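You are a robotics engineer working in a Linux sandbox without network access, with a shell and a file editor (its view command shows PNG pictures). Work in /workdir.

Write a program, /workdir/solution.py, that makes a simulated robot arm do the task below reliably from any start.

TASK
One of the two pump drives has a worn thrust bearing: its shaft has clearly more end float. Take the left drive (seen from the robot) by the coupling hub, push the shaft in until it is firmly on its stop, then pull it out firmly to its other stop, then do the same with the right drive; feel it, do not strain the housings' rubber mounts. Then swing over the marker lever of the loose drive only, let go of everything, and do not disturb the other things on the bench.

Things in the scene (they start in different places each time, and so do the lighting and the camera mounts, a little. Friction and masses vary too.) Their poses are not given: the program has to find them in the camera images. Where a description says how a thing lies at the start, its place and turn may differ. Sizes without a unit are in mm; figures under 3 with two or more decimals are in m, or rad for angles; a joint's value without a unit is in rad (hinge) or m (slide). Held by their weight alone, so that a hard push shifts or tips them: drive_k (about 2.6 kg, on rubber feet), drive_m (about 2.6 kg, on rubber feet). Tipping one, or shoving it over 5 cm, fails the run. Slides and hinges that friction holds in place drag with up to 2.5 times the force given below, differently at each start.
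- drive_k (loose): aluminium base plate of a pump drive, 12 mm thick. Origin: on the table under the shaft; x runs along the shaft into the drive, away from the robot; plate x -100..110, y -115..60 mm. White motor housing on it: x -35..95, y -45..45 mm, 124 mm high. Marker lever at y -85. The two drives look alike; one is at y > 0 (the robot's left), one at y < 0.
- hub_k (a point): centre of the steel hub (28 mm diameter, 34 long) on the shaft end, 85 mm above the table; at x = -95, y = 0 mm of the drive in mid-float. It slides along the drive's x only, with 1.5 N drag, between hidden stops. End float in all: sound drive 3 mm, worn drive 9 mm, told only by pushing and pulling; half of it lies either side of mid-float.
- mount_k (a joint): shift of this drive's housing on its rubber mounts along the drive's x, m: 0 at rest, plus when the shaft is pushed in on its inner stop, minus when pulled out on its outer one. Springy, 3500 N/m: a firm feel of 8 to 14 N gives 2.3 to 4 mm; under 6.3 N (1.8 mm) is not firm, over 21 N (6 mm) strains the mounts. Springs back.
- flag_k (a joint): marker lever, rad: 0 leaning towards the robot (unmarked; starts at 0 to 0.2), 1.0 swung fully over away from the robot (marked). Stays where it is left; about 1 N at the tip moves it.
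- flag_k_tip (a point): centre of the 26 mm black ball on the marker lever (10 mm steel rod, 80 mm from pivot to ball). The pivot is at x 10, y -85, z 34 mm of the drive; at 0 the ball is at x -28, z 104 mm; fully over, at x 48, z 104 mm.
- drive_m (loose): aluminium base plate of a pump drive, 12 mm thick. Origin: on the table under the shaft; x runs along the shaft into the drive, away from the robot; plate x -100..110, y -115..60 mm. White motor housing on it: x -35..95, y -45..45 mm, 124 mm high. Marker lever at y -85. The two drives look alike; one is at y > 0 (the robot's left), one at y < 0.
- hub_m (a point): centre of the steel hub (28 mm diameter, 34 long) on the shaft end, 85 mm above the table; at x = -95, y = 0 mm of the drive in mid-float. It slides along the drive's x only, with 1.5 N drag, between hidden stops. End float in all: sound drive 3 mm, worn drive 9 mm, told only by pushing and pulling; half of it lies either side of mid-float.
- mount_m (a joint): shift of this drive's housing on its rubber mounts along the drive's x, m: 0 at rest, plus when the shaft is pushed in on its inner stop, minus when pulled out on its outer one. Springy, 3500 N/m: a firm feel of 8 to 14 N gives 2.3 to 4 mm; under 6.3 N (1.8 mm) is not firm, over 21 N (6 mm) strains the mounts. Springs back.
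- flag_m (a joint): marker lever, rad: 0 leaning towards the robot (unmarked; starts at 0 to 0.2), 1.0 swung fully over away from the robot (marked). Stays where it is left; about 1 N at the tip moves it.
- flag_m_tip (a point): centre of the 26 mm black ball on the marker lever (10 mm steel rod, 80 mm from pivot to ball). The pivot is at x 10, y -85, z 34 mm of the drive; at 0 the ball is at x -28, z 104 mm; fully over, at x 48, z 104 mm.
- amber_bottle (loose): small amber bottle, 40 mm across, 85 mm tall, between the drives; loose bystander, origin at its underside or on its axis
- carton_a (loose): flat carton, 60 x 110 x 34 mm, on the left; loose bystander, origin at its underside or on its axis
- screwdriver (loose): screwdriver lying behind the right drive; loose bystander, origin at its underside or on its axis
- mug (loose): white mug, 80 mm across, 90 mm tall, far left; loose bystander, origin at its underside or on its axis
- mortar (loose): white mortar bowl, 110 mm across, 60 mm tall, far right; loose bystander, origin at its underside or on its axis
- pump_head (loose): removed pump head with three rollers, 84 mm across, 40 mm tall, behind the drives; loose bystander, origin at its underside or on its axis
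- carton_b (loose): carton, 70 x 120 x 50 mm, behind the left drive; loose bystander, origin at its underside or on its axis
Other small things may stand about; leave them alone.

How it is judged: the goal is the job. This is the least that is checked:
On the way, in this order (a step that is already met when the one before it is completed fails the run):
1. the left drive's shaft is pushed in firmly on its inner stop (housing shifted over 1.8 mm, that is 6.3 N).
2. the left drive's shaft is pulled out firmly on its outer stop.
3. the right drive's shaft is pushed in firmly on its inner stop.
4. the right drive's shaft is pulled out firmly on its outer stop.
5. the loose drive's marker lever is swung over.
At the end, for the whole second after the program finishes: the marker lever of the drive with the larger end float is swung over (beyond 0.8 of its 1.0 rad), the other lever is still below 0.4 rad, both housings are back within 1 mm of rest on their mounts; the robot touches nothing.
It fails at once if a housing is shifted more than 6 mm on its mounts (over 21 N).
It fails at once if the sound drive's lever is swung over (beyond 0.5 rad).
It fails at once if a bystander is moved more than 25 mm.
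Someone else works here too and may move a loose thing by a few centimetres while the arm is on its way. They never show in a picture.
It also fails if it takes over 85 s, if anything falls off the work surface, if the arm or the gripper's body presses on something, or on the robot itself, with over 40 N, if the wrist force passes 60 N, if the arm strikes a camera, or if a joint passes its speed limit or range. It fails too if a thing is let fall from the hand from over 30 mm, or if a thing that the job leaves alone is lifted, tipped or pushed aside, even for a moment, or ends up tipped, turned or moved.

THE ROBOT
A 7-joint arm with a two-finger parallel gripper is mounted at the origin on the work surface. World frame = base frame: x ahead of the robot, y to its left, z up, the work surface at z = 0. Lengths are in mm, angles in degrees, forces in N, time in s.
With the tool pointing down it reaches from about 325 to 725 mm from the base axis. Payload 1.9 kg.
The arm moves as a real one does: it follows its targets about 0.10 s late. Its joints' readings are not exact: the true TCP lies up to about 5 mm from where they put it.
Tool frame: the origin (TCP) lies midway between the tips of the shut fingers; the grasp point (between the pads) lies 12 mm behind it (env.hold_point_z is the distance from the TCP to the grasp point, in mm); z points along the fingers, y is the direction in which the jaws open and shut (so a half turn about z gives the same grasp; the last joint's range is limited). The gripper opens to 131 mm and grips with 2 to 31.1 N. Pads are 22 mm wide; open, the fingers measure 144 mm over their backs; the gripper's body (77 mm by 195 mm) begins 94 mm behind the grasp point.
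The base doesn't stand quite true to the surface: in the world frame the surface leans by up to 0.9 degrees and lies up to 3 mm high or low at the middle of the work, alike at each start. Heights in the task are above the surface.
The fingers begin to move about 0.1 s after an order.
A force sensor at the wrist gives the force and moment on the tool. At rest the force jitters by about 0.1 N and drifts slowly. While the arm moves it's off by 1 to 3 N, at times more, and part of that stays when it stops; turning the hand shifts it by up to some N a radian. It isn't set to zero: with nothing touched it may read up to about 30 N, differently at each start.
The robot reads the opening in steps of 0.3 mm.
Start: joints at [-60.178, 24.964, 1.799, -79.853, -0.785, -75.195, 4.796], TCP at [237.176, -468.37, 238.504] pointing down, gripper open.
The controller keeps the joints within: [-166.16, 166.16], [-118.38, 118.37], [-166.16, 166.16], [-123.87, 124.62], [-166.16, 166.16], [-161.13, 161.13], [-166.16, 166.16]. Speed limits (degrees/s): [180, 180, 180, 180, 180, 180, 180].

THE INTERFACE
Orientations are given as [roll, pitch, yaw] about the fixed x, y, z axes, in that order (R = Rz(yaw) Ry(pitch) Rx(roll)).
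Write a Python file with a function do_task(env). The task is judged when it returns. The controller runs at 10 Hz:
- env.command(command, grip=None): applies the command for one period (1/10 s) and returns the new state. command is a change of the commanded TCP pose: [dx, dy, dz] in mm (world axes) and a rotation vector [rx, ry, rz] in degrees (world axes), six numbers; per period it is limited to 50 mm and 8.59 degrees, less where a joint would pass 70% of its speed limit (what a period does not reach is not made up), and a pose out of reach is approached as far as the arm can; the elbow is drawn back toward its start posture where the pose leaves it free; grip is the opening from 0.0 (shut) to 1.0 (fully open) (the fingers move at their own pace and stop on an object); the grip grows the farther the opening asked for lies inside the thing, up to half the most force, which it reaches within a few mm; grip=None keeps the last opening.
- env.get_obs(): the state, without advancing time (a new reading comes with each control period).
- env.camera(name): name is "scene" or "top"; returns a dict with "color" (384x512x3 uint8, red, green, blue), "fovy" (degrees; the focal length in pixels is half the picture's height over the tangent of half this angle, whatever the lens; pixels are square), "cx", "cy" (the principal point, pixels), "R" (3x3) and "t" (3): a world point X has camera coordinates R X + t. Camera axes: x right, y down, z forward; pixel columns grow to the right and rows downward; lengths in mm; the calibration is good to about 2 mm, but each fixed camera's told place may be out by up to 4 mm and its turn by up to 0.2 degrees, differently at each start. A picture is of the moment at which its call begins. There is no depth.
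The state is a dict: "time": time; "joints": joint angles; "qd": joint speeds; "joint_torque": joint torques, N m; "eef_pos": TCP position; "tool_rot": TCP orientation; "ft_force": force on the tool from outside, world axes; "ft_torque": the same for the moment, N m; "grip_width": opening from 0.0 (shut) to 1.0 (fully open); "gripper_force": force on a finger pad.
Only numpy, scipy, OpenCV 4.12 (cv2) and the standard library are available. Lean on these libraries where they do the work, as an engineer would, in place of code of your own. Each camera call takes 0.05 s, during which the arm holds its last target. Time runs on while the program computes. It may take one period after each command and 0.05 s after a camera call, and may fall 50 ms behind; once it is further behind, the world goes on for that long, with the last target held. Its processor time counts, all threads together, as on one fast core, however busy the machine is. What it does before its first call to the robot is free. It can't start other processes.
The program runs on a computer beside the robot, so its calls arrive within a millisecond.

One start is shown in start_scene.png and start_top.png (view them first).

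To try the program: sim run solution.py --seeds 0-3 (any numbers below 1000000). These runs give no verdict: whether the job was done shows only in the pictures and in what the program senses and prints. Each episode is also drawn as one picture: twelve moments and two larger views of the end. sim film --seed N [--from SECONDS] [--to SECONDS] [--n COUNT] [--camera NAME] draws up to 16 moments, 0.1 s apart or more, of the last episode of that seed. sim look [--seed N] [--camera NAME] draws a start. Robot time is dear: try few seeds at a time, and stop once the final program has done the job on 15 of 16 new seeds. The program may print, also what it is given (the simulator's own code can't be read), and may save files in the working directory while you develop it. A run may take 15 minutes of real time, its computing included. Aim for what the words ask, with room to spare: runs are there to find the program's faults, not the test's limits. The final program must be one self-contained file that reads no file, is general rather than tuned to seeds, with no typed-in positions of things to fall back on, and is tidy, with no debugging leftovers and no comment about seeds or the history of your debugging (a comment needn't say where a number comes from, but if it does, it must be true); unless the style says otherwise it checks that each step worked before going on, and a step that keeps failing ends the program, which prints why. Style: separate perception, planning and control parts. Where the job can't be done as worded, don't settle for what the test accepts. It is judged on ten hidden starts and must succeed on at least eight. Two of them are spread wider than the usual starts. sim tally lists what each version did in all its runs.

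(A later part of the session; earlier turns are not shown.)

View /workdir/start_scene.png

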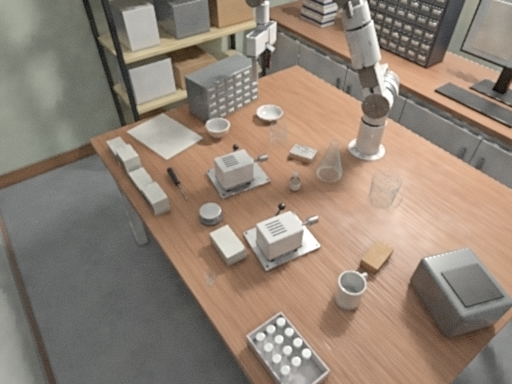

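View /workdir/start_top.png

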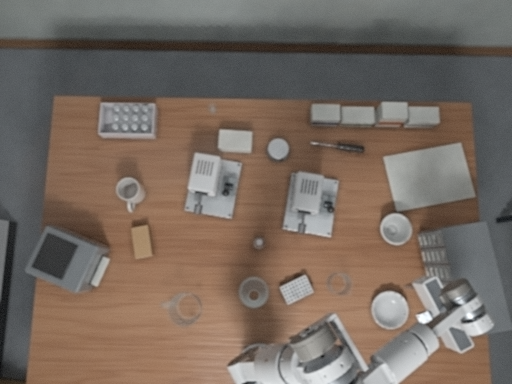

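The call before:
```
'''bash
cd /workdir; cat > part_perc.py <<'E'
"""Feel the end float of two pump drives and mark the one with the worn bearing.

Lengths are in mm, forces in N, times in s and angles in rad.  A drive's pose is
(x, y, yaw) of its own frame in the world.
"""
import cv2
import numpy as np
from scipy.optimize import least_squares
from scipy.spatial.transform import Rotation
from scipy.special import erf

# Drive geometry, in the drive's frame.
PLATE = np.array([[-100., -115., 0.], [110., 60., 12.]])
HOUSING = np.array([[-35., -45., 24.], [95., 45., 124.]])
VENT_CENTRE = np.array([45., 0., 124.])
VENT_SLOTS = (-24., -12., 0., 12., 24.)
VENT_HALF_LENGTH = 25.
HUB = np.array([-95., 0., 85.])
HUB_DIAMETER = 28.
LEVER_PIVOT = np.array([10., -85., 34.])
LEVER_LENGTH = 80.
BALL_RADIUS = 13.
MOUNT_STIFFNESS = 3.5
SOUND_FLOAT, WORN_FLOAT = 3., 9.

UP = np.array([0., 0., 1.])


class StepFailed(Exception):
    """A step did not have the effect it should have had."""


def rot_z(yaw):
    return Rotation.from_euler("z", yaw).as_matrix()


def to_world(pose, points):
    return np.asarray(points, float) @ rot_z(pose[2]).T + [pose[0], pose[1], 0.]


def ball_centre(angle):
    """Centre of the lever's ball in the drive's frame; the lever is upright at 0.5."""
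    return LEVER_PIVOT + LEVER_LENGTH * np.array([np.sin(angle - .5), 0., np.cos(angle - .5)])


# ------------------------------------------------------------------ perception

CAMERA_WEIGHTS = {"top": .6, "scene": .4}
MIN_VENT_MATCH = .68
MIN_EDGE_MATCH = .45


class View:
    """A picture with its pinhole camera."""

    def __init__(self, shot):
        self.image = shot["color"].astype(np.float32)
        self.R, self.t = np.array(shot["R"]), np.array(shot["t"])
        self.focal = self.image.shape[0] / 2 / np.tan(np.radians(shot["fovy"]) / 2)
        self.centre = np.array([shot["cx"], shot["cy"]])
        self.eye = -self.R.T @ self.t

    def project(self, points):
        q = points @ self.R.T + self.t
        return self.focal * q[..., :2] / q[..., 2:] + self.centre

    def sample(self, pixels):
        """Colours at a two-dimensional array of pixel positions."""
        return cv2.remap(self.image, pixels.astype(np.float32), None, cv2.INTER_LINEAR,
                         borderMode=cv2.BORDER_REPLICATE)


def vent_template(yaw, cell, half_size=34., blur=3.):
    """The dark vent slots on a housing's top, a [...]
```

View /workdir/a.png

```text
[581.1 167.6   5.2] [ 5.7 -7.7 -0.8] True [-0.  -0.1  0. ] 0.05 0.05 0.65 0.08
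[ 4.523e+02 -2.511e+02 -2.000e-01] [10.8 -1.7 -1.2] True [0.2 0.3 0.1] 0.2 0.2 0.65 0.08
[492.5 291.  -13.8] [-13.4  -5.4   0.2] True [-0.3  0.3 -0.2] 0.0 0.0 0.43 0.07
[514.4 -47.4   6.6] [-9.3 -1.6  0.3] True [0.7 0.3 0. ] 0.15000000000000002 0.15000000000000002 0.43 0.08
[459.  340.3 -13. ] [-3.9 -7.8  1.3] True [-0.3  0.2  0. ] 0.05 0.1 0.50 0.09
[ 605.9 -213.9   -6.2] [ 5.2 -5.1  0.8] True [-0.1 -0.3  0. ] 0.05 0.05 0.50 0.09
[530.  285.9 -12.1] [-7.8  3.5  0.7] True [ 0.3 -0.3  0.1] 0.0 0.0 0.52 0.10
[ 470.  -258.7  -12.6] [ 0.9 14.2  1.4] True [-0.2 -0.1  0. ] 0.05 0.05 0.52 0.09
[640.7  99.2 -12.2] [-5.8 -6.1  0.4] True [-0.4  0.1  0. ] 0.1 0.1 0.49 0.08
[ 568.7 -103.6   -9.6] [-4.  -6.   1.1] True [ 0.  -0.1 -0.1] 0.05 0.05 0.49 0.08
[574.2 130.1  -9.4] [-0.1  2.2  0.6] True [ 0.3 -0.1 -0.1] 0.1 0.1 0.53 0.09
[ 504.7 -182.2    2.4] [3.7 5.8 0.9] True [ 0.1  0.5 -0. ] 0.05 0.05 0.53 0.09
[494.9 258.6  -3.6] [ 3.3 -1.9  0.9] True [ 0.  -0.   0.1] 0.15000000000000002 0.15000000000000002 0.52 0.09
[ 579.7 -179.2   -4.8] [7.3 4.3 0.6] True [-0.1 -0.1 -0.1] 0.0 0.0 0.52 0.09
[533.  363.1   9. ] [-9.7  0.9 -0.4] True [ 0.2  0.2 -0. ] 0.05 0.05 0.51 0.08
[541.7 -52.   -7.7] [-7.1  2.9  0.5] True [ 0.2 -0.1  0. ] 0.05 0.05 0.51 0.08
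[545.7 269.3   8.2] [ 2.8  1.3 -0.3] True [0.3 0.1 0. ] 0.05 0.05 0.53 0.09
[ 569.6 -234.9   -4.2] [ 6.8  6.3 -0.1] True [ 0.1 -0.2  0.3] 0.05 0.05 0.53 0.08
[606.5 133.2  12. ] [-7.8  2.1  0.1] True [ 0.3  0.6 -0.1] 0.05 0.05 0.50 0.08
[637.6 -92.9   7.7] [-3.5  6.4 -0.5] True [ 0.4 -0.   0. ] 0.0 0.05 0.50 0.08
[495.7 118.  -10. ] [0.3 3.2 0.7] True [ 0.5 -0.2  0.1] 0.0 0.0 0.48 0.08
[ 574.4 -225.     9.8] [3.7 8.  0. ] True [0.3 0.4 0.1] 0.1 0.1 0.48 0.09
[547.1 160.7 -13.6] [ 2.9 -2.3  0.7] True [-0.2  0.   0.1] 0.1 0.1 0.48 0.09
[ 645.9 -146.6  -10.6] [6.6 1.9 0. ] True [-0.2  0.  -0.1] 0.15000000000000002 0.1 0.48 0.08
[635.3 202.  -11. ] [-0.7 -3.4 -0. ] True [-0.7  0.5  0. ] 0.05 0.0 0.46 0.08
[ 594.5 -180.6   -9.3] [ 3.9  0.6 -0.2] True [ 0.1  0.1 -0.2] 0.1 0.1 0.46 0.09
[553.1 191.3 -14.3] [-10.8  -4.    0.6] True [ 0.3  0.  -0.1] 0.0 0.0 0.49 0.09
[ 566.8 -212.2   -6.8] [-7.   2.3 -0. ] True [ 0.4 -0.3  0.1] 0.15000000000000002 0.2 0.49 0.09
[659.8 180.7   6.4] [ 2.4  0.1 -0.1] True [ 0.1 -0.   0.1] 0.1 0.15000000000000002 0.51 0.08
[ 609.  -117.3   10.2] [5.6 4.8 0. ] True [ 0.6 -0.1  0. ] 0.05 0.0 0.51 0.09
[604.  243.3   7.8] [-1.  -1.5 -0.4] True [ 0.2  0.1 -0. ] 0.2 0.2 0.54 0.09
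[614.6 -85.5 -13.5] [ 2.5  3.8 -0.1] True [-0.  -0.2  0.2] 0.05 0.05 0.54 0.09
[-2.73097949 -1.67430447  0.25419988] [1.63393622 2.93446098 0.21996193] [5.64875584 3.65476366 0.54098941] [5.81240887 4.91242752 0.62617315]
seed 3: ran (29.81 s, 0.11 s of it while the program computed)
  peaks (forces smoothed over 0.04 s; joint_speed as a share of its limit): {'wrist_N': 14.88, 'joint_speed': 0.36}; upsets: ['drive_k was moved 25 mm at 1.8 s']
  printed:
    [ 5.74276912e+02  1.30341329e+02 -1.66000974e-01] [ 5.04600830e+02 -1.82106916e+02  4.23955720e-02]
    tr [-0.34000717  3.52482844 -7.0776564 ] [179.90521274  -0.90038621  -9.58320325] [  9.  18.  17. -87.  -6. -75.  36.]
    hov [ 0.02575671 -0.17492565 -0.03599947] [-1.79985147e+02 -6.11523735e-03 -9.49410068e+00] [ 15.  25.   9. -94.  -4. -61.  34.]
    cor [-0.05587745 -0.02657346  0.07273993] [-1.79999780e+02  5.85531646e-03 -9.51327438e+00] [ 17.  25.   6. -94.  -3. -61.  33.]
    True [ 0.09461696 -0.15213773  0.00177449] True
    down [0.10976314 0.07011612 0.02043869] [ 1.79999508e+02  1.40560402e-03 -9.51112321e+00] [ 20.  33.   2. -98.  -1. -49.  32.]
    True [-7.23565815e-01 -1.97081346e-01  4.73774410e-04]
    up [1.17043157 1.27386376 0.32773441] [ 1.79865133e+02  1.29203539e-01 -9.55626118e+00] [ 22.  27.  -1. -92.   1. -61.  30.]
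    lev [-0.0436924  -0.03332618 -0.04604241] [ 1.79999415e+02 -2.61229019e-03  8.06158533e+01] [  4.  25.   9. -94.  -4. -62. -66.]
    True [ 0.53108126  0.02388964 -0.00522355]
seed 3 drawn, picture: /workdir/pics/film_17_3.png
1 run
2.3 tr    [ 6.29 28.67  0.6 ] [ -50.32 -233.84  163.92] [ 1.72  0.27 -0.01] None 65.4 0.0
2.4 tr    [ 6.08 27.73  0.58] [ -44.12 -205.29  164.48] [-0.17 -0.73  2.46] None 65.4 0.0
2.5 tr    [ 5.82 26.55  0.56] [ -38.07 -177.68  165.03] [-0.63 -0.41  0.12] None 65.4 0.0
2.6 tr    [ 5.51 25.14  0.53] [ -32.31 -151.24  165.51] [ 0.26  0.34 -1.19] None 65.4 0.0
2.7 tr    [ 5.15 23.49  0.5 ] [ -26.86 -126.2   165.94] [ 0.61  0.16 -0.61] None 65.4 0.0
2.8 tr    [ 4.74 21.61  0.46] [ -21.78 -102.81  166.31] [ 0.2  0.4 -0.1] None 65.4 0.0
2.9 tr    [ 4.27 19.49  0.41] [-17.12 -81.3  166.63] [-0.71  0.3  -1.39] None 65.4 0.0
3.0 tr    [ 3.76 17.14  0.36] [-12.92 -61.9  166.89] [-0.65  0.03  0.17] None 65.4 0.0
3.1 tr    [ 3.19 14.55  0.31] [ -9.25 -44.87 167.11] [-1.86  0.83 -0.36] None 65.4 0.0
3.2 tr    [ 2.57 11.73  0.25] [ -5.79 -30.33 167.19] [-0.2  -0.34  0.21] None 65.4 0.0
3.3 tr    [1.9  8.67 0.18] [ -3.12 -18.46 166.93] [ 0.57 -0.31  0.39] None 65.4 0.0
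3.4 tr    [1.18 5.37 0.11] [ -1.26  -9.64 166.82] [-0.16  0.45  0.23] None 65.4 0.0
3.5 tr    [0.4  1.84 0.04] [  0.1   -4.94 166.8 ] [-0.11  0.58  0.62] None 65.4 0.0
3.6 wait  [0. 0. 0.] [  0.79  -3.5  166.96] [-0.14  0.24  0.2 ] None 65.4 0.0
3.7 wait  [0. 0. 0.] [  0.85  -3.47 167.09] [-0.16  0.16  0.16] None 65.4 0.0
3.8 wait  [0. 0. 0.] [  0.86  -3.36 167.15] [-0.05  0.26  0.17] None 65.4 0.0
3.9 wait  [0. 0. 0.] [  0.82  -3.22 167.12] [-0.22  0.23  0.1 ] None 65.4 0.0
4.0 wait  [0. 0. 0.] [  0.79  -3.12 167.08] [-0.11  0.05  0.25] None 65.4 0.0
4.1 hov   [-0.03  0.12 -3.33] [  0.72  -3.13 166.7 ] [-0.13  0.05  0.55] None 65.4 0.0
4.2 hov   [-0.08  0.31 -8.92] [  1.61  -2.43 163.47] [1.02 0.54 0.8 ] None 65.4 0.0
4.3 hov   [ -0.12   0.46 -12.92] [  1.14  -2.18 153.96] [ 0.45 -0.16  0.79] None 65.4 0.0
4.4 hov   [ -0.14   0.54 -15.31] [  0.72  -1.89 140.56] [0.27 0.47 0.3 ] None 65.4 0.0
4.5 hov   [ -0.15   0.57 -16.11] [  0.47  -1.37 125.23] [-0.09  0.65 -0.32] None 65.4 0.0
4.6 hov   [ -0.14   0.54 -15.31] [  0.18  -0.85 109.15] [0.16 0.42 0.22] None 65.4 0.0
4.7 hov   [ -0.12   0.46 -12.92] [-0.14 -0.37 93.92] [0.54 0.58 0.04] None 65.4 0.0
4.8 hov   [-0.08  0.31 -8.92] [-0.45  0.01 81.16] [-0.34  0.54 -1.08] None 65.4 0.0
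4.9 hov   [-0.03  0.12 -3.33] [-0.59  0.24 72.83] [-0.47  0.92 -0.71] None 65.4 0.0
5.0 wait  [0. 0. 0.] [-0.31  0.44 69.98] [-0.07  0.1  -0.11] None 65.4 0.0
5.1 wait  [0. 0. 0.] [-0.56  0.26 69.83] [-0.14 -0.23  0.1 ] None 65.4 0.0
5.2 wait  [0. 0. 0.] [-0.33  0.37 70.04] [-0.17 -0.02 -0.01] None 65.4 0.0
5.3 wait  [0. 0. 0.] [-0.22  0.45 70.09] [-0.02  0.14  0.01] None 65.4 0.0
5.4 wait  [0. 0. 0.] [-0.17  0.47 70.04] [-0.03  0.2  -0.  ] None 65.4 0.0
5.5 cor   [ 0.01 -0.04 -0.01] [-0.13  0.5  70.  ] [-0.07  0.08  0.01] None 65.4 0.0
5.6 cor   [ 0.03 -0.08 -0.02] [-0.07  0.48 69.97] [-0.03  0.2   0.14] None 65.4 0.0
5.7 cor   [ 0.01 -0.04 -0.01] [ 0.01  0.44 69.94] [-0.08  0.27  0.19] None 65.4 0.0
5.8 wait  [0. 0. 0.] [ 0.06  0.42 69.92] [-0.04  0.14  0.12] None 65.4 0.0
5.9 wait  [0. 0. 0.] [-0.01  0.38 69.92] [-0.08  0.2   0.04] None 65.4 0.0
6.0 wait  [0. 0. 0.] [-0.03  0.37 69.93] [-0.08  0.2   0.01] None 65.4 0.0
6.1 wait  [0. 0. 0.] [-0.05  0.35 69.93] [-0.05  0.18  0.17] None 65.4 0.0
6.2 wait  [0. 0. 0.] [-0.07  0.34 69.93] [-0.01  0.07  0.17] None 65.4 0.0
6.4 down  [ 0.   -0.   -1.07] [-0.14  0.27 69.83] [0.31 0.55 0.08] None 65.4 0.0
6.5 down  [ 0.   -0.01 -3.01] [ 0.19  0.4  68.81] [-0.19 -0.05  0.45] None 65.4 0.0
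6.6 down  [ 0.   -0.02 -4.65] [ 0.52  0.62 65.92] [0.19 0.37 1.01] None 65.4 0.0
6.7 down  [ 0.01 -0.02 -5.99] [ 0.19  0.45 60.82] [-0.47  0.6   0.15] None 65.4 0.0
6.8 down  [ 0.01 -0.03 -7.04] [ 0.09  0.37 54.65] [0.12 0.25 0.24] None 65.4 0.0
6.9 down  [ 0.01 -0.03 -7.78] [ 0.01  0.3  47.49] [0.4  0.07 0.23] None 65.4 0.0
7.0 down  [ 0.01 -0.03 -8.23] [-0.02  0.25 39.66] [0.72 0.13 0.13] None 65.4 0.0
7.1 down  [ 0.01 -0.03 -8.38] [-0.04  0.21 31.42] [0.64 0.6  0.03] None 65.4 0.0
7.2 down  [ 0.01 -0.03 -8.23] [-0.05  0.16 23.07] [-0.01  0.43  0.07] None 65.4 0.0
7.3 down  [ 0.01 -0.03 -7.78] [-0.05  0.12 14.9 ] [-0.25 -0.45 -0.14] None 65.4 0.0
7.4 down  [ 0.01 -0.03 -7.04] [-0.06  0.08  7.21] [-0.07  0.15 -0.36] None 65.4 0.0
7.5 down  [ 0.01 -0.02 -5.99] [-0.06  0.05  0.28] [ 0.64  0.19 -0.21] None 65.4 0.0
7.6 down  [ 0.   -0.02 -4.65] [-0.07  0.01 -5.57] [-0.38  0.09  0.37] None 65.4 0.0
7.7 down  [ 0.   -0.01 -3.01] [ -0.08  -0.01 -10.06] [-0.08 -0.04  0.17] None 65.4 0.0
7.8 down  [ 0.   -0.   -1.07] [ -0.08  -0.04 -12.88] [-0.26 -0.59  0.21] None 65.4 0.0
7.9 wait  [0. 0. 0.] [  0.01  -0.02 -13.85] [-0.1   0.09  0.21] None 65.4 0.0
8.0 wait  [0. 0. 0.] [ -0.2   -0.16 -13.98] [-0.06  0.05  0.2 ] None 65.4 0.0
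8.1 wait  [0. 0. 0.] [ -0.47  -0.31 -14.12] [-0.05  0.01  0.28] None 65.4 0.0
8.2 wait  [0. 0. 0.] [ -0.24  -0.18 -14.05] [-0.28 -0.12 -0.02] None 65.4 0.0
8.3 wait  [0. 0. 0.] [ -0.1   -0.09 -14.02] [-0.19  0.06  0.16] None 65.4 0.0
8.5       [0. 0. 0.] [  0.03  -0.02 -14.01] [-0.   -0.1   0.07] None 65.4 0.0
8.6       [0. 0. 0.] [  0.09   0.   -13.99] [-0.01  0.02 -0.05] None 65.4 0.0
8.7       [0. 0. 0.] [  0.09   0.01 -13.99] [ 0.01  0.08 -0.03] None 65.4 0.0
8.8       [0. 0. 0.] [  0.05  -0.01 -14.  ] [-0.02 -0.01 -0.01] 50.0 65.4 0.0
8.9 wait  [0. 0. 0.] [  0.03  -0.01 -13.99] [-0.14  0.08 -0.03] None 54.0 0.0
9.0 wait  [0. 0. 0.] [  0.02  -0.02 -13.99] [-0.11  0.11 -0.01] None 50.4 0.0
9.1 wait  [0. 0. 0.] [  0.01  -0.03 -13.99] [-0.15  0.27  0.05] None 50.2 0.0
9.2 close [0. 0. 0.] [  0.01  -0.03 -13.99] [-0.12  0.04  0.13] 48.5 49.9 0.0
9.3 close [0. 0. 0.] [  0.    -0.03 -13.99] [-0.18  0.12  0.08] 47.0 48.6 0.0
9.4 close [0. 0. 0.] [ -0.    -0.04 -13.99] [-0.11  0.25  0.02] 45.5 47.1 0.0
9.5 close [0. 0. 0.] [ -0.    -0.04 -13.99] [-0.1   0.2   0.09] 44.0 45.8 0.0
9.6 close [0. 0. 0.] [ -0.    -0.04 -13.98] [-0.19  0.06  0.11] 42.5 44.3 0.0
9.7 close [0. 0. 0.] [ -0.    -0.04 -13.99] [-0.13  0.05  0.13] 41.0 42.8 0.0
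9.8 close [0. 0. 0.] [ -0.    -0.04 -13.99] [-0.15  0.03  0.08] 39.5 41.2 0.0
9.9 close [0. 0. 0.] [ -0.    -0.04 -13.98] [-0.11  0.11  0.22] 38.0 39.7 0.0
10.0 close [0. 0. 0.] [ -0.    -0.04 -13.99] [-0.08  0.03  0.1 ] 36.5 38.2 0.0
10.1 close [0. 0. 0.] [ -0.02   0.49 -13.98] [-0.1   0.75 -0.25] 35.0 36.7 0.2
10.2 close [0. 0. 0.] [ -0.03   1.2  -13.99] [ 0.02  1.5  -0.35] 33.5 35.1 0.7
10.3 close [-0.    0.18  0.  ] [ -0.04   1.92 -14.  ] [-0.1   2.27 -0.64] 32.0 33.9 1.2
10.4 close [0.   0.27 0.  ] [ -0.03   2.63 -14.  ] [ 0.03  3.61 -1.14] 30.5 32.3 1.8
10.5 close [0.   0.43 0.  ] [ -0.05   3.34 -14.01] [-0.1   4.9  -1.17] 30.5 30.8 2.4
10.6 close [0.   0.59 0.  ] [ -0.04   3.41 -14.  ] [ 0.04  5.28 -1.34] 30.5 30.5 2.7
10.7 close [0.   0.63 0.  ] [ -0.03   3.43 -13.99] [-0.    4.85 -1.07] 30.5 30.5 2.4
10.8 close [0.   0.58 0.  ] [ -0.04   3.42 -13.98] [-0.12  4.85 -1.06] 30.5 30.5 2.4
10.9 close [-0.    0.58  0.  ] [ -0.03   3.41 -13.97] [-0.01  4.62 -0.9 ] 30.5 30.5 2.3
11.0 close [0.   0.55 0.  ] [ -0.02   3.41 -13.97] [-0.04  4.53 -0.85] 30.5 30.5 2.2
11.1 close [0.   0.54 0.  ] [ -0.02   3.41 -13.96] [-0.21  3.91 -0.63] 30.5 30.5 2.0
11.2 close [0.   0.47 0.  ] [ -0.01   3.43 -13.96] [-0.11  3.42 -0.4 ] 30.5 30.5 1.7
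11.3 close [0.   0.41 0.  ] [ -0.     3.45 -13.96] [-0.23  2.67 -0.33] 30.5 30.5 1.3
11.4 close [0.   0.32 0.  ] [  0.01   3.47 -13.96] [-0.28  1.94  0.01] 30.5 30.5 0.9
11.5 close [0.   0.23 0.  ] [  0.02   3.5  -13.96] [-0.43  1.05  0.13] 29.0 30.5 0.5
11.6 close [0.   0.13 0.  ] [ -0.02   4.18 -13.97] [-0.29  0.97  0.17] 27.5 29.3 0.4
11.7 close [0. 0. 0.] [ -0.06   4.81 -13.98] [-0.29  1.14  0.27] 26.0 27.7 5.6
11.8 close [0.   0.14 0.  ] [ -0.06   4.81 -13.98] [-0.25  0.66 -0.1 ] 24.5 27.5 15.5
11.9 close [0. 0. 0.] [ -0.05   4.82 -13.98] [-0.11  0.14  0.15] 23.0 27.5 15.5
12.0 close [0. 0. 0.] [ -0.04   4.83 -13.98] [-0.17 -0.27  0.28] 21.5 27.5 15.5
12.1 close [0. 0. 0.] [ -0.04   4.84 -13.98] [-0.22 -0.54  0.52] 20.0 27.5 15.5
12.2 close [0. 0. 0.] [ -0.03   4.85 -13.99] [-0.35 -0.87  0.6 ] 18.5 27.5 15.5
12.3 close [0. 0. 0.] [ -0.02   4.86 -13.99] [-0.17 -1.31  0.61] 17.0 27.5 15.5
12.4 wait  [0. 0. 0.] [ -0.02   4.86 -13.99] [-0.17 -1.81  0.66] None 27.5 15.5
12.5 wait  [0. 0. 0.] [ -0.02   4.87 -13.99] [-0.44 -2.02  0.77] None 27.5 15.6
12.6 wait  [0. 0. 0.] [ -0.01   4.88 -13.99] [-0.32 -2.35  0.79] None 27.5 15.6
12.7 wait  [0. 0. 0.] [ -0.01   4.89 -13.99] [-0.32 -2.78  0.84] None 27.5 15.6
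12.8 wait  [0. 0. 0.] [ -0.01   4.89 -14.  ] [-0.3  -3.12  1.03] None 27.5 15.6
12.9 feel  [0.4 0.  0. ] [ -0.    4.9 -14. ] [-0.41 -3.43  1.09] None 27.5 15.6
13.0 feel  [0.4 0.  0. ] [  0.17   4.91 -14.01] [-1.02 -4.    1.86] None 27.5 15.6
13.1 feel  [0.4 0.  0. ] [  0.33   4.92 -14.02] [-1.6  -4.61  2.32] None 27.5 15.6
13.2 feel  [0.4 0.  0. ] [  0.64   4.93 -14.02] [-1.95 -4.81  2.63] None 27.5 15.6
13.3 feel  [0.4 0.  0. ] [  1.     4.93 -14.02] [-1.88 -5.16  2.66] None 27.5 15.6
13.4 feel  [0.4 0.  0. ] [  1.34   4.93 -14.02] [-1.67 -5.37  2.62] None 27.5 15.6
13.5 feel  [0.4 0.  0. ] [  1.73   4.93 -14.02] [-1.6  -5.09  2.56] None 27.5 15.6
13.6 feel  [0.4 0.  0. ] [  2.13   4.93 -14.03] [-1.73 -5.19  2.33] None 27.5 15.6
13.7 feel  [0.4 0.  0. ] [  2.54   4.93 -14.03] [-1.69 -5.19  2.63] None 27.5 15.6
13.8 feel  [0.4 0.  0. ] [  2.94   4.93 -14.03] [-1.87 -5.4   2.84] None 27.5 15.6
13.9 feel  [0.4 0.  0. ] [  3.34   4.93 -14.03] [-1.59 -5.1   2.65] None 27.5 15.6
14.0 feel  [0.4 0.  0. ] [  3.74   4.93 -14.03] [-1.83 -5.14  2.81] None 27.5 15.6
14.1 feel  [0.4 0.  0. ] [  4.15   4.93 -14.03] [-1.91 -4.96  2.67] None 27.5 15.6
14.2 feel  [0.4 0.  0. ] [  4.55   4.93 -14.03] [-1.85 -5.16  2.76] None 27.5 15.6
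14.3 feel  [0.4 0.  0. ] [  4.95   4.93 -14.03] [-1.58 -4.93  2.66] None 27.5 15.6
14.4 feel  [0.4 0.  0. ] [  5.23   4.93 -14.04] [-1.84 -5.08  2.89] None 27.5 15.6
14.5 feel  [0.4 0.  0. ] [  5.33   4.93 -14.04] [-2.38 -4.9   3.23] None 27.5 15.6
14.6 feel  [0.4 0.  0. ] [  5.45   4.93 -14.04] [-2.74 -5.01  3.69] None 27.5 15.6
14.7 feel  [0.4 0.  0. ] [  5.56   4.92 -14.05] [-3.32 -4.9   3.94] None 27.5 15.6
14.8 feel  [0.4 0.  0. ] [  5.67   4.92 -14.05] [-3.64 -5.    4.37] None 27.5 15.6
14.9 feel  [0.4 0.  0. ] [  5.78   4.92 -14.05] [-4.08 -4.91  4.64] None 27.5 15.6
15.0 feel  [0.4 0.  0. ] [  5.89   4.92 -14.06] [-4.54 -5.01  4.86] None 27.5 15.6
15.1 feel  [0.4 0.  0. ] [  6.01   4.92 -14.06] [-4.85 -4.68  5.38] None 27.5 15.6
15.2 feel  [0.4 0.  0. ] [  6.12   4.92 -14.06] [-5.38 -4.69  5.63] None 27.5 15.6
15.3 feel  [0.4 0.  0. ] [  6.24   4.91 -14.07] [-5.73 -4.68  5.93] None 27.5 15.6
15.4 feel  [0.4 0.  0. ] [  6.34   4.91 -14.07] [-6.02 -4.61  6.37] None 27.5 15.6
15.5 feel  [0.4 0.  0. ] [  6.45   4.91 -14.08] [-6.26 -4.65  6.62] None 27.5 15.6
15.6 feel  [0.4 0.  0. ] [  6.56   4.91 -14.08] [-6.8  -4.61  6.91] None 27.5 15.6
15.7 feel  [0.4 0.  0. ] [  6.66   4.91 -14.08] [-6.94 -4.75  7.34] None 27.5 15.6
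15.8 feel  [0.4 0.  0. ] [  6.77   4.91 -14.09] [-7.41 -4.69  7.69] None 27.5 15.6
15.9 feel  [0.4 0.  0. ] [  6.88   4.91 -14.09] [-7.71 -4.66  8.02] None 27.5 15.6
16.0 feel  [0.4 0.  0. ] [  6.98   4.91 -14.09] [-8.09 -4.72  8.47] None 27.5 15.6
16.1 feel  [0.4 0.  0. ] [  7.09   4.91 -14.1 ] [-8.66 -4.79  8.56] None 27.5 15.6
16.2 feel  [0.4 0.  0. ] [  7.19   4.91 -14.1 ] [-8.83 -4.84  9.2 ] None 27.5 15.6
16.3 feel  [0.4 0.  0. ] [  7.3    4.91 -14.1 ] [-9.3  -4.77  9.62] None 27.5 15.6
16.4 wait  [0. 0. 0.] [  7.4    4.91 -14.11] [-9.74 -4.93  9.91] None 27.5 15.6
16.5 wait  [0. 0. 0.] [  7.41   4.91 -14.11] [-9.59 -4.92  9.72] None 27.5 15.6
16.6 wait  [0. 0. 0.] [  7.41   4.91 -14.11] [-9.61 -4.74  9.8 ] None 27.5 15.6
16.7 wait  [0. 0. 0.] [  7.4    4.91 -14.11] [-9.65 -4.9   9.82] None 27.5 15.6
16.8 wait  [0. 0. 0.] [  7.4    4.91 -14.11] [-9.66 -4.87  9.81] None 27.5 15.6
16.9 wait  [0. 0. 0.] [  7.41   4.91 -14.11] [-9.51 -4.76  9.76] None 27.5 15.6
17.0 feel  [-0.4  0.   0. ] [  7.4    4.91 -14.11] [-9.68 -4.87  9.94] None 27.5 15.6
17.1 feel  [-0.4  0.   0. ] [  7.4    4.91 -14.11] [-9.51 -4.83  9.81] None 27.5 15.6
17.2 feel  [-0.4  0.   0. ] [  7.35   4.91 -14.12] [-9.31 -4.8  10.67] None 27.5 15.6
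17.3 feel  [-0.4  0.   0. ] [  7.28   4.91 -14.12] [-8.97 -4.78 10.61] None 27.5 15.6
17.4 feel  [-0.4  0.   0. ] [  7.16   4.91 -14.12] [-8.68 -5.02 10.43] None 27.5 15.6
17.5 feel  [-0.4  0.   0. ] [  7.05   4.91 -14.12] [-8.34 -4.98  9.96] None 27.5 15.6
17.6 feel  [-0.4  0.   0. ] [  6.95   4.91 -14.11] [-8.01 -4.88  9.8 ] None 27.5 15.6
17.7 feel  [-0.4  0.   0. ] [  6.85   4.92 -14.11] [-7.43 -4.77  9.43] None 27.5 15.6
17.8 feel  [-0.4  0.   0. ] [  6.74   4.92 -14.11] [-7.23 -4.73  9.02] None 27.5 15.6
17.9 feel  [-0.4  0.   0. ] [  6.63   4.92 -14.1 ] [-6.96 -4.83  8.53] None 27.5 15.6
18.0 feel  [-0.4  0.   0. ] [  6.53   4.92 -14.1 ] [-6.32 -4.86  8.36] None 27.5 15.6
18.1 feel  [-0.4  0.   0. ] [  6.42   4.92 -14.1 ] [-6.13 -5.01  7.92] None 27.5 15.6
18.2 feel  [-0.4  0.   0. ] [  6.32   4.92 -14.09] [-5.41 -4.83  7.73] None 27.5 15.6
18.3 feel  [-0.4  0.   0. ] [  6.21   4.92 -14.09] [-5.04 -4.78  7.46] None 27.5 15.6
18.4 feel  [-0.4  0.   0. ] [  6.1    4.92 -14.08] [-4.78 -4.9   7.12] None 27.5 15.6
18.5 feel  [-0.4  0.   0. ] [  6.     4.92 -14.08] [-4.16 -4.87  6.73] None 27.5 15.6
18.6 feel  [-0.4  0.   0. ] [  5.89   4.92 -14.08] [-3.85 -4.83  6.27] None 27.5 15.6
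18.7 feel  [-0.4  0.   0. ] [  5.78   4.92 -14.07] [-3.58 -4.76  5.73] None 27.5 15.6
18.8 feel  [-0.4  0.   0. ] [  5.68   4.92 -14.07] [-3.17 -4.77  5.46] None 27.5 15.6
18.9 feel  [-0.4  0.   0. ] [  5.57   4.92 -14.07] [-2.59 -4.69  5.2 ] None 27.5 15.6
19.0 feel  [-0.4  0.   0. ] [  5.46   4.92 -14.06] [-2.37 -4.77  4.8 ] None 27.5 15.6
19.1 feel  [-0.4  0.   0. ] [  5.35   4.92 -14.06] [-2.   -4.76  4.43] None 27.5 15.6
19.2 feel  [-0.4  0.   0. ] [  5.24   4.93 -14.06] [-1.46 -4.73  4.07] None 27.5 15.6
19.3 feel  [-0.4  0.   0. ] [  5.14   4.93 -14.05] [-1.12 -4.83  3.63] None 27.5 15.6
19.4 feel  [-0.4  0.   0. ] [  5.03   4.93 -14.05] [-0.86 -4.87  3.43] None 27.5 15.6
19.5 feel  [-0.4  0.   0. ] [  4.9    4.93 -14.04] [-0.18 -5.1   2.91] None 27.5 15.6
19.6 feel  [-0.4  0.   0. ] [  4.78   4.93 -14.04] [-0.01 -4.92  2.69] None 27.5 15.6
19.7 feel  [-0.4  0.   0. ] [  4.67   4.93 -14.03] [ 0.53 -4.95  2.22] None 27.5 15.6
19.8 feel  [-0.4  0.   0. ] [  4.56   4.93 -14.03] [ 1.09 -5.03  2.02] None 27.5 15.6
19.9 feel  [-0.4  0.   0. ] [  4.45   4.94 -14.03] [ 1.21 -4.83  1.54] None 27.5 15.6
20.0 feel  [-0.4  0.   0. ] [  4.33   4.94 -14.02] [ 1.6  -4.67  1.26] None 27.5 15.6
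20.1 feel  [-0.4  0.   0. ] [  3.93   4.94 -14.02] [ 1.46 -4.96  1.03] None 27.5 15.6
20.2 feel  [-0.4  0.   0. ] [  3.54   4.94 -14.02] [ 1.44 -4.84  1.2 ] None 27.5 15.6
20.3 feel  [-0.4  0.   0. ] [  3.13   4.93 -14.02] [ 1.22 -4.84  1.14] None 27.5 15.6
20.4 feel  [-0.4  0.   0. ] [  2.73   4.94 -14.02] [ 1.36 -4.88  1.16] None 27.5 15.6
20.5 feel  [-0.4  0.   0. ] [  2.33   4.94 -14.02] [ 1.27 -4.88  1.45] None 27.5 15.6
20.6 feel  [-0.4  0.   0. ] [  1.92   4.94 -14.02] [ 1.61 -4.65  1.34] None 27.5 15.6
20.7 feel  [-0.4  0.   0. ] [  1.52   4.94 -14.01] [ 1.43 -5.1   1.05] None 27.5 15.6
20.8 feel  [-0.4  0.   0. ] [  1.12   4.94 -14.01] [ 1.56 -4.84  1.05] None 27.5 15.6
20.9 feel  [-0.4  0.   0. ] [  0.72   4.94 -14.01] [ 1.56 -4.85  1.12] None 27.5 15.6
21.0 feel  [-0.4  0.   0. ] [  0.31   4.94 -14.01] [ 1.51 -4.75  1.05] None 27.5 15.6
21.1 feel  [-0.4  0.   0. ] [ -0.09   4.94 -14.01] [ 1.4  -4.81  1.11] None 27.5 15.6
21.2 feel  [-0.4  0.   0. ] [ -0.49   4.94 -14.01] [ 1.78 -4.79  1.  ] None 27.5 15.6
21.3 feel  [-0.4  0.   0. ] [ -0.9    4.94 -14.01] [ 1.52 -4.86  1.07] None 27.5 15.6
21.4 feel  [-0.4  0.   0. ] [ -1.3    4.94 -14.  ] [ 1.53 -4.83  1.15] None 27.5 15.6
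21.5 feel  [-0.4  0.   0. ] [ -1.7    4.94 -14.  ] [ 1.55 -4.73  1.24] None 27.5 15.6
21.6 feel  [-0.4  0.   0. ] [ -2.1    4.94 -14.  ] [ 1.43 -4.95  1.12] None 27.5 15.6
21.7 feel  [-0.4  0.   0. ] [ -2.51   4.94 -14.  ] [ 1.62 -4.81  1.2 ] None 27.5 15.6
21.8 feel  [-0.4  0.   0. ] [ -2.91   4.94 -14.  ] [ 1.63 -4.9   1.32] None 27.5 15.6
21.9 feel  [-0.4  0.   0. ] [ -3.31   4.94 -14.  ] [ 1.64 -4.69  1.04] None 27.5 15.6
22.0 wait  [0. 0. 0.] [ -3.7    4.94 -14.  ] [ 1.52 -4.8   1.13] None 27.5 15.6
22.1 wait  [0. 0. 0.] [ -3.74   4.94 -14.  ] [ 1.76 -4.94  1.18] None 27.5 15.6
22.2 wait  [0. 0. 0.] [ -3.75   4.94 -14.  ] [ 1.64 -4.91  1.06] None 27.5 15.6
22.3 wait  [0. 0. 0.] [ -3.75   4.93 -13.99] [ 1.55 -4.74  1.04] None 27.5 15.6
22.4 wait  [0. 0. 0.] [ -3.76   4.94 -13.99] [ 1.55 -4.84  1.08] None 27.5 15.6
22.5 wait  [0. 0. 0.] [ -3.78   4.94 -13.99] [ 1.48 -4.78  1.04] None 27.5 15.6
22.6 back  [0.4 0.  0. ] [ -3.78   4.94 -13.99] [ 1.6  -4.88  0.97] None 27.5 15.6
22.7 back  [0.4 0.  0. ] [ -3.78   4.94 -13.99] [ 1.51 -4.79  1.04] None 27.5 15.6
22.8 back  [0.4 0.  0. ] [ -3.73   4.94 -13.98] [ 1.46 -5.03  0.09] None 27.5 15.6
22.9 back  [0.4 0.  0. ] [ -3.67   4.94 -13.98] [ 1.09 -4.91  0.41] None 27.5 15.6
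23.0 back  [0.4 0.  0. ] [ -3.55   4.93 -13.99] [ 0.86 -5.    0.72] None 27.5 15.6
23.1 back  [0.4 0.  0. ] [ -3.43   4.93 -13.99] [ 0.2  -4.8   1.03] None 27.5 15.6
23.2 back  [0.4 0.  0. ] [ -3.32   4.93 -13.99] [-0.1  -4.72  1.47] None 27.5 15.6
23.3 back  [0.4 0.  0. ] [ -3.2    4.93 -13.99] [-0.38 -4.69  1.67] None 27.5 15.6
23.4 back  [0.4 0.  0. ] [ -3.09   4.93 -14.  ] [-0.87 -4.87  2.02] None 27.5 15.6
23.5       [0. 0. 0.] [ -2.99   4.93 -14.  ] [-1.21 -4.85  2.32] 59.0 27.5 15.6
23.6 wait  [0. 0. 0.] [ -2.15  10.71 -13.98] [0.26 1.17 0.29] None 41.0 0.0
23.7 wait  [0. 0. 0.] [ -1.56  10.1  -13.81] [ 0.19 -0.42  0.29] None 56.0 0.0
23.8 wait  [0. 0. 0.] [ -1.66  10.58 -13.81] [-0.18  0.72  0.29] None 58.6 0.0
23.9 wait  [0. 0. 0.] [ -1.24   9.66 -13.8 ] [0.1  0.36 0.37] None 58.8 0.0
24.0 wait  [0. 0. 0.] [ -1.17   9.72 -13.75] [-0.01  0.46  0.37] None 59.1 0.0
24.1 wait  [0. 0. 0.] [ -1.15   9.21 -13.75] [0.03 0.44 0.33] None 59.1 0.0
24.2 wait  [0. 0. 0.] [ -1.28   8.28 -13.66] [0.22 0.33 0.21] None 59.1 0.0
24.3 wait  [0. 0. 0.] [ -1.52   7.39 -13.7 ] [-0.04  0.23  0.02] None 59.1 0.0
24.4 up    [ 0.07 -0.32  3.6 ] [ -2.23   6.66 -13.73] [-0.01  0.66  0.18] None 59.1 0.0
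24.5 up    [ 0.17 -0.84  9.48] [ -3.79   5.22 -10.85] [-0.55 -0.    0.17] None 59.1 0.0
24.6 up    [ 0.24 -1.18 13.4 ] [-2.72  4.59 -0.42] [0.42 0.59 0.81] None 59.1 0.0
24.7 up    [ 0.28 -1.36 15.37] [-1.96  3.55 13.63] [ 1.37 -1.13  0.74] None 59.1 0.0
24.8 up    [ 0.28 -1.36 15.37] [-1.5   2.27 29.07] [0.05 0.25 0.27] None 59.1 0.0
24.9 up    [ 0.24 -1.18 13.4 ] [-1.02  0.91 44.41] [0.28 0.11 0.47] None 59.1 0.0
25.0 up    [ 0.17 -0.84  9.48] [-0.55 -0.44 57.67] [0.01 1.01 1.12] None 59.1 0.0
25.1 up    [ 0.07 -0.32  3.6 ] [-0.18 -1.47 66.68] [0.47 0.69 0.65] None 59.1 0.0
25.2 wait  [0. 0. 0.] [-0.55 -1.68 69.71] [-0.06  0.18  0.59] None 59.1 0.0
25.3 wait  [0. 0. 0.] [-1.11 -1.62 69.5 ] [-0.06  0.08  0.16] None 59.1 0.0
25.4 wait  [0. 0. 0.] [-0.97 -1.53 69.75] [0.04 0.37 0.26] None 59.1 0.0
25.5 wait  [0. 0. 0.] [-1.03 -1.5  69.63] [-0.02  0.13  0.3 ] None 59.1 0.0
25.6 wait  [0. 0. 0.] [-0.95 -1.45 69.67] [-0.    0.25  0.17] None 59.1 0.0
25.7       [0. 0. 0.] [-0.92 -1.41 69.7 ] [-0.    0.11  0.15] 0 59.1 0.0
25.8 lev   [ 0.21 -0.5   0.03] [-0.9  -1.41 69.62] [0.14 0.46 0.32] None 45.6 0.0
25.9 lev   [ 0.61 -1.45  0.09] [-0.43 -1.79 69.63] [0.19 0.07 0.51] None 25.2 0.0
26.0 lev   [ 0.97 -2.3   0.15] [ 0.33 -3.26 69.9 ] [-0.1   0.88 -0.55] None 5.3 0.0
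26.1 lev   [ 1.28 -3.06  0.19] [ 1.26 -5.7  70.05] [-0.65  1.26 -0.14] None 0.8 0.0
26.2 lev   [ 1.56 -3.72  0.24] [ 2.5  -8.85 70.27] [ 0.73  0.51 -0.26] None 0.5 0.0
26.3 lev   [ 1.8  -4.29  0.27] [  4.03 -12.67  70.53] [0.96 0.14 0.06] None 0.5 0.0
26.4 lev   [ 2.   -4.76  0.3 ] [  5.85 -17.02  70.82] [ 1.06 -0.03 -0.3 ] None 0.5 0.0
26.5 lev   [ 2.16 -5.14  0.32] [  7.87 -21.84  71.15] [-1.32 -0.28  0.2 ] None 0.5 0.0
26.6 lev   [ 2.28 -5.42  0.34] [ 10.07 -27.03  71.49] [ 0.07 -0.67  0.31] None 0.5 0.0
26.7 lev   [ 2.36 -5.61  0.35] [ 12.42 -32.47  71.86] [-0.46  0.34  0.92] None 0.5 0.0
26.8 lev   [ 2.4  -5.71  0.36] [ 14.9  -38.07  72.23] [0.79 0.01 0.43] None 0.5 0.0
26.9 lev   [ 2.4  -5.71  0.36] [ 17.44 -43.75  72.61] [-0.39  0.26 -0.38] None 0.5 0.0
27.0 lev   [ 2.36 -5.61  0.35] [ 19.83 -49.5   72.98] [-0.   -0.89  0.1 ] None 0.5 0.0
27.1 lev   [ 2.28 -5.42  0.34] [ 22.18 -55.15  73.34] [ 0.23 -0.91 -0.44] None 0.5 0.0
27.2 lev   [ 2.16 -5.14  0.32] [ 24.45 -60.6   73.69] [-1.13 -0.48 -0.42] None 0.5 0.0
27.3 lev   [ 2.   -4.76  0.3 ] [ 26.6  -65.76  74.02] [-1.41  0.11  0.09] None 0.5 0.0
27.4 lev   [ 1.8  -4.29  0.27] [ 28.59 -70.53  74.33] [-0.26  0.35 -0.17] None 0.5 0.0
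27.5 lev   [ 1.56 -3.72  0.24] [ 30.38 -74.83  74.59] [-0.59 -0.6  -0.56] None 0.5 0.0
27.6 lev   [ 1.28 -3.06  0.19] [ 31.84 -78.57  74.77] [ 1.28 -0.8  -0.52] None 0.5 0.0
27.7 lev   [ 0.97 -2.3   0.15] [ 32.8  -81.73  74.76] [-0.29 -1.63  0.83] None 0.5 0.0
27.8 lev   [ 0.61 -1.45  0.09] [ 33.41 -84.12  74.85] [-0.18 -1.8   0.37] None 0.5 0.0
27.9 lev   [ 0.21 -0.5   0.03] [ 34.16 -84.96  75.33] [-0.22 -0.48 -0.25] None 0.5 0.0
28.0 wait  [0. 0. 0.] [ 34.67 -86.11  75.6 ] [-0.43 -1.19 -0.03] None 0.5 0.0
28.1 wait  [0. 0. 0.] [ 34.49 -85.76  75.33] [-0.48 -1.1   0.11] None 0.5 0.0
28.2 wait  [0. 0. 0.] [ 34.43 -85.51  75.2 ] [-0.53 -1.11  0.17] None 0.5 0.0
28.3 wait  [0. 0. 0.] [ 34.38 -85.4   75.1 ] [-0.57 -0.88  0.17] None 0.5 0.0
28.4 wait  [0. 0. 0.] [ 34.36 -85.32  75.05] [-0.6  -0.95  0.17] None 0.5 0.0
```

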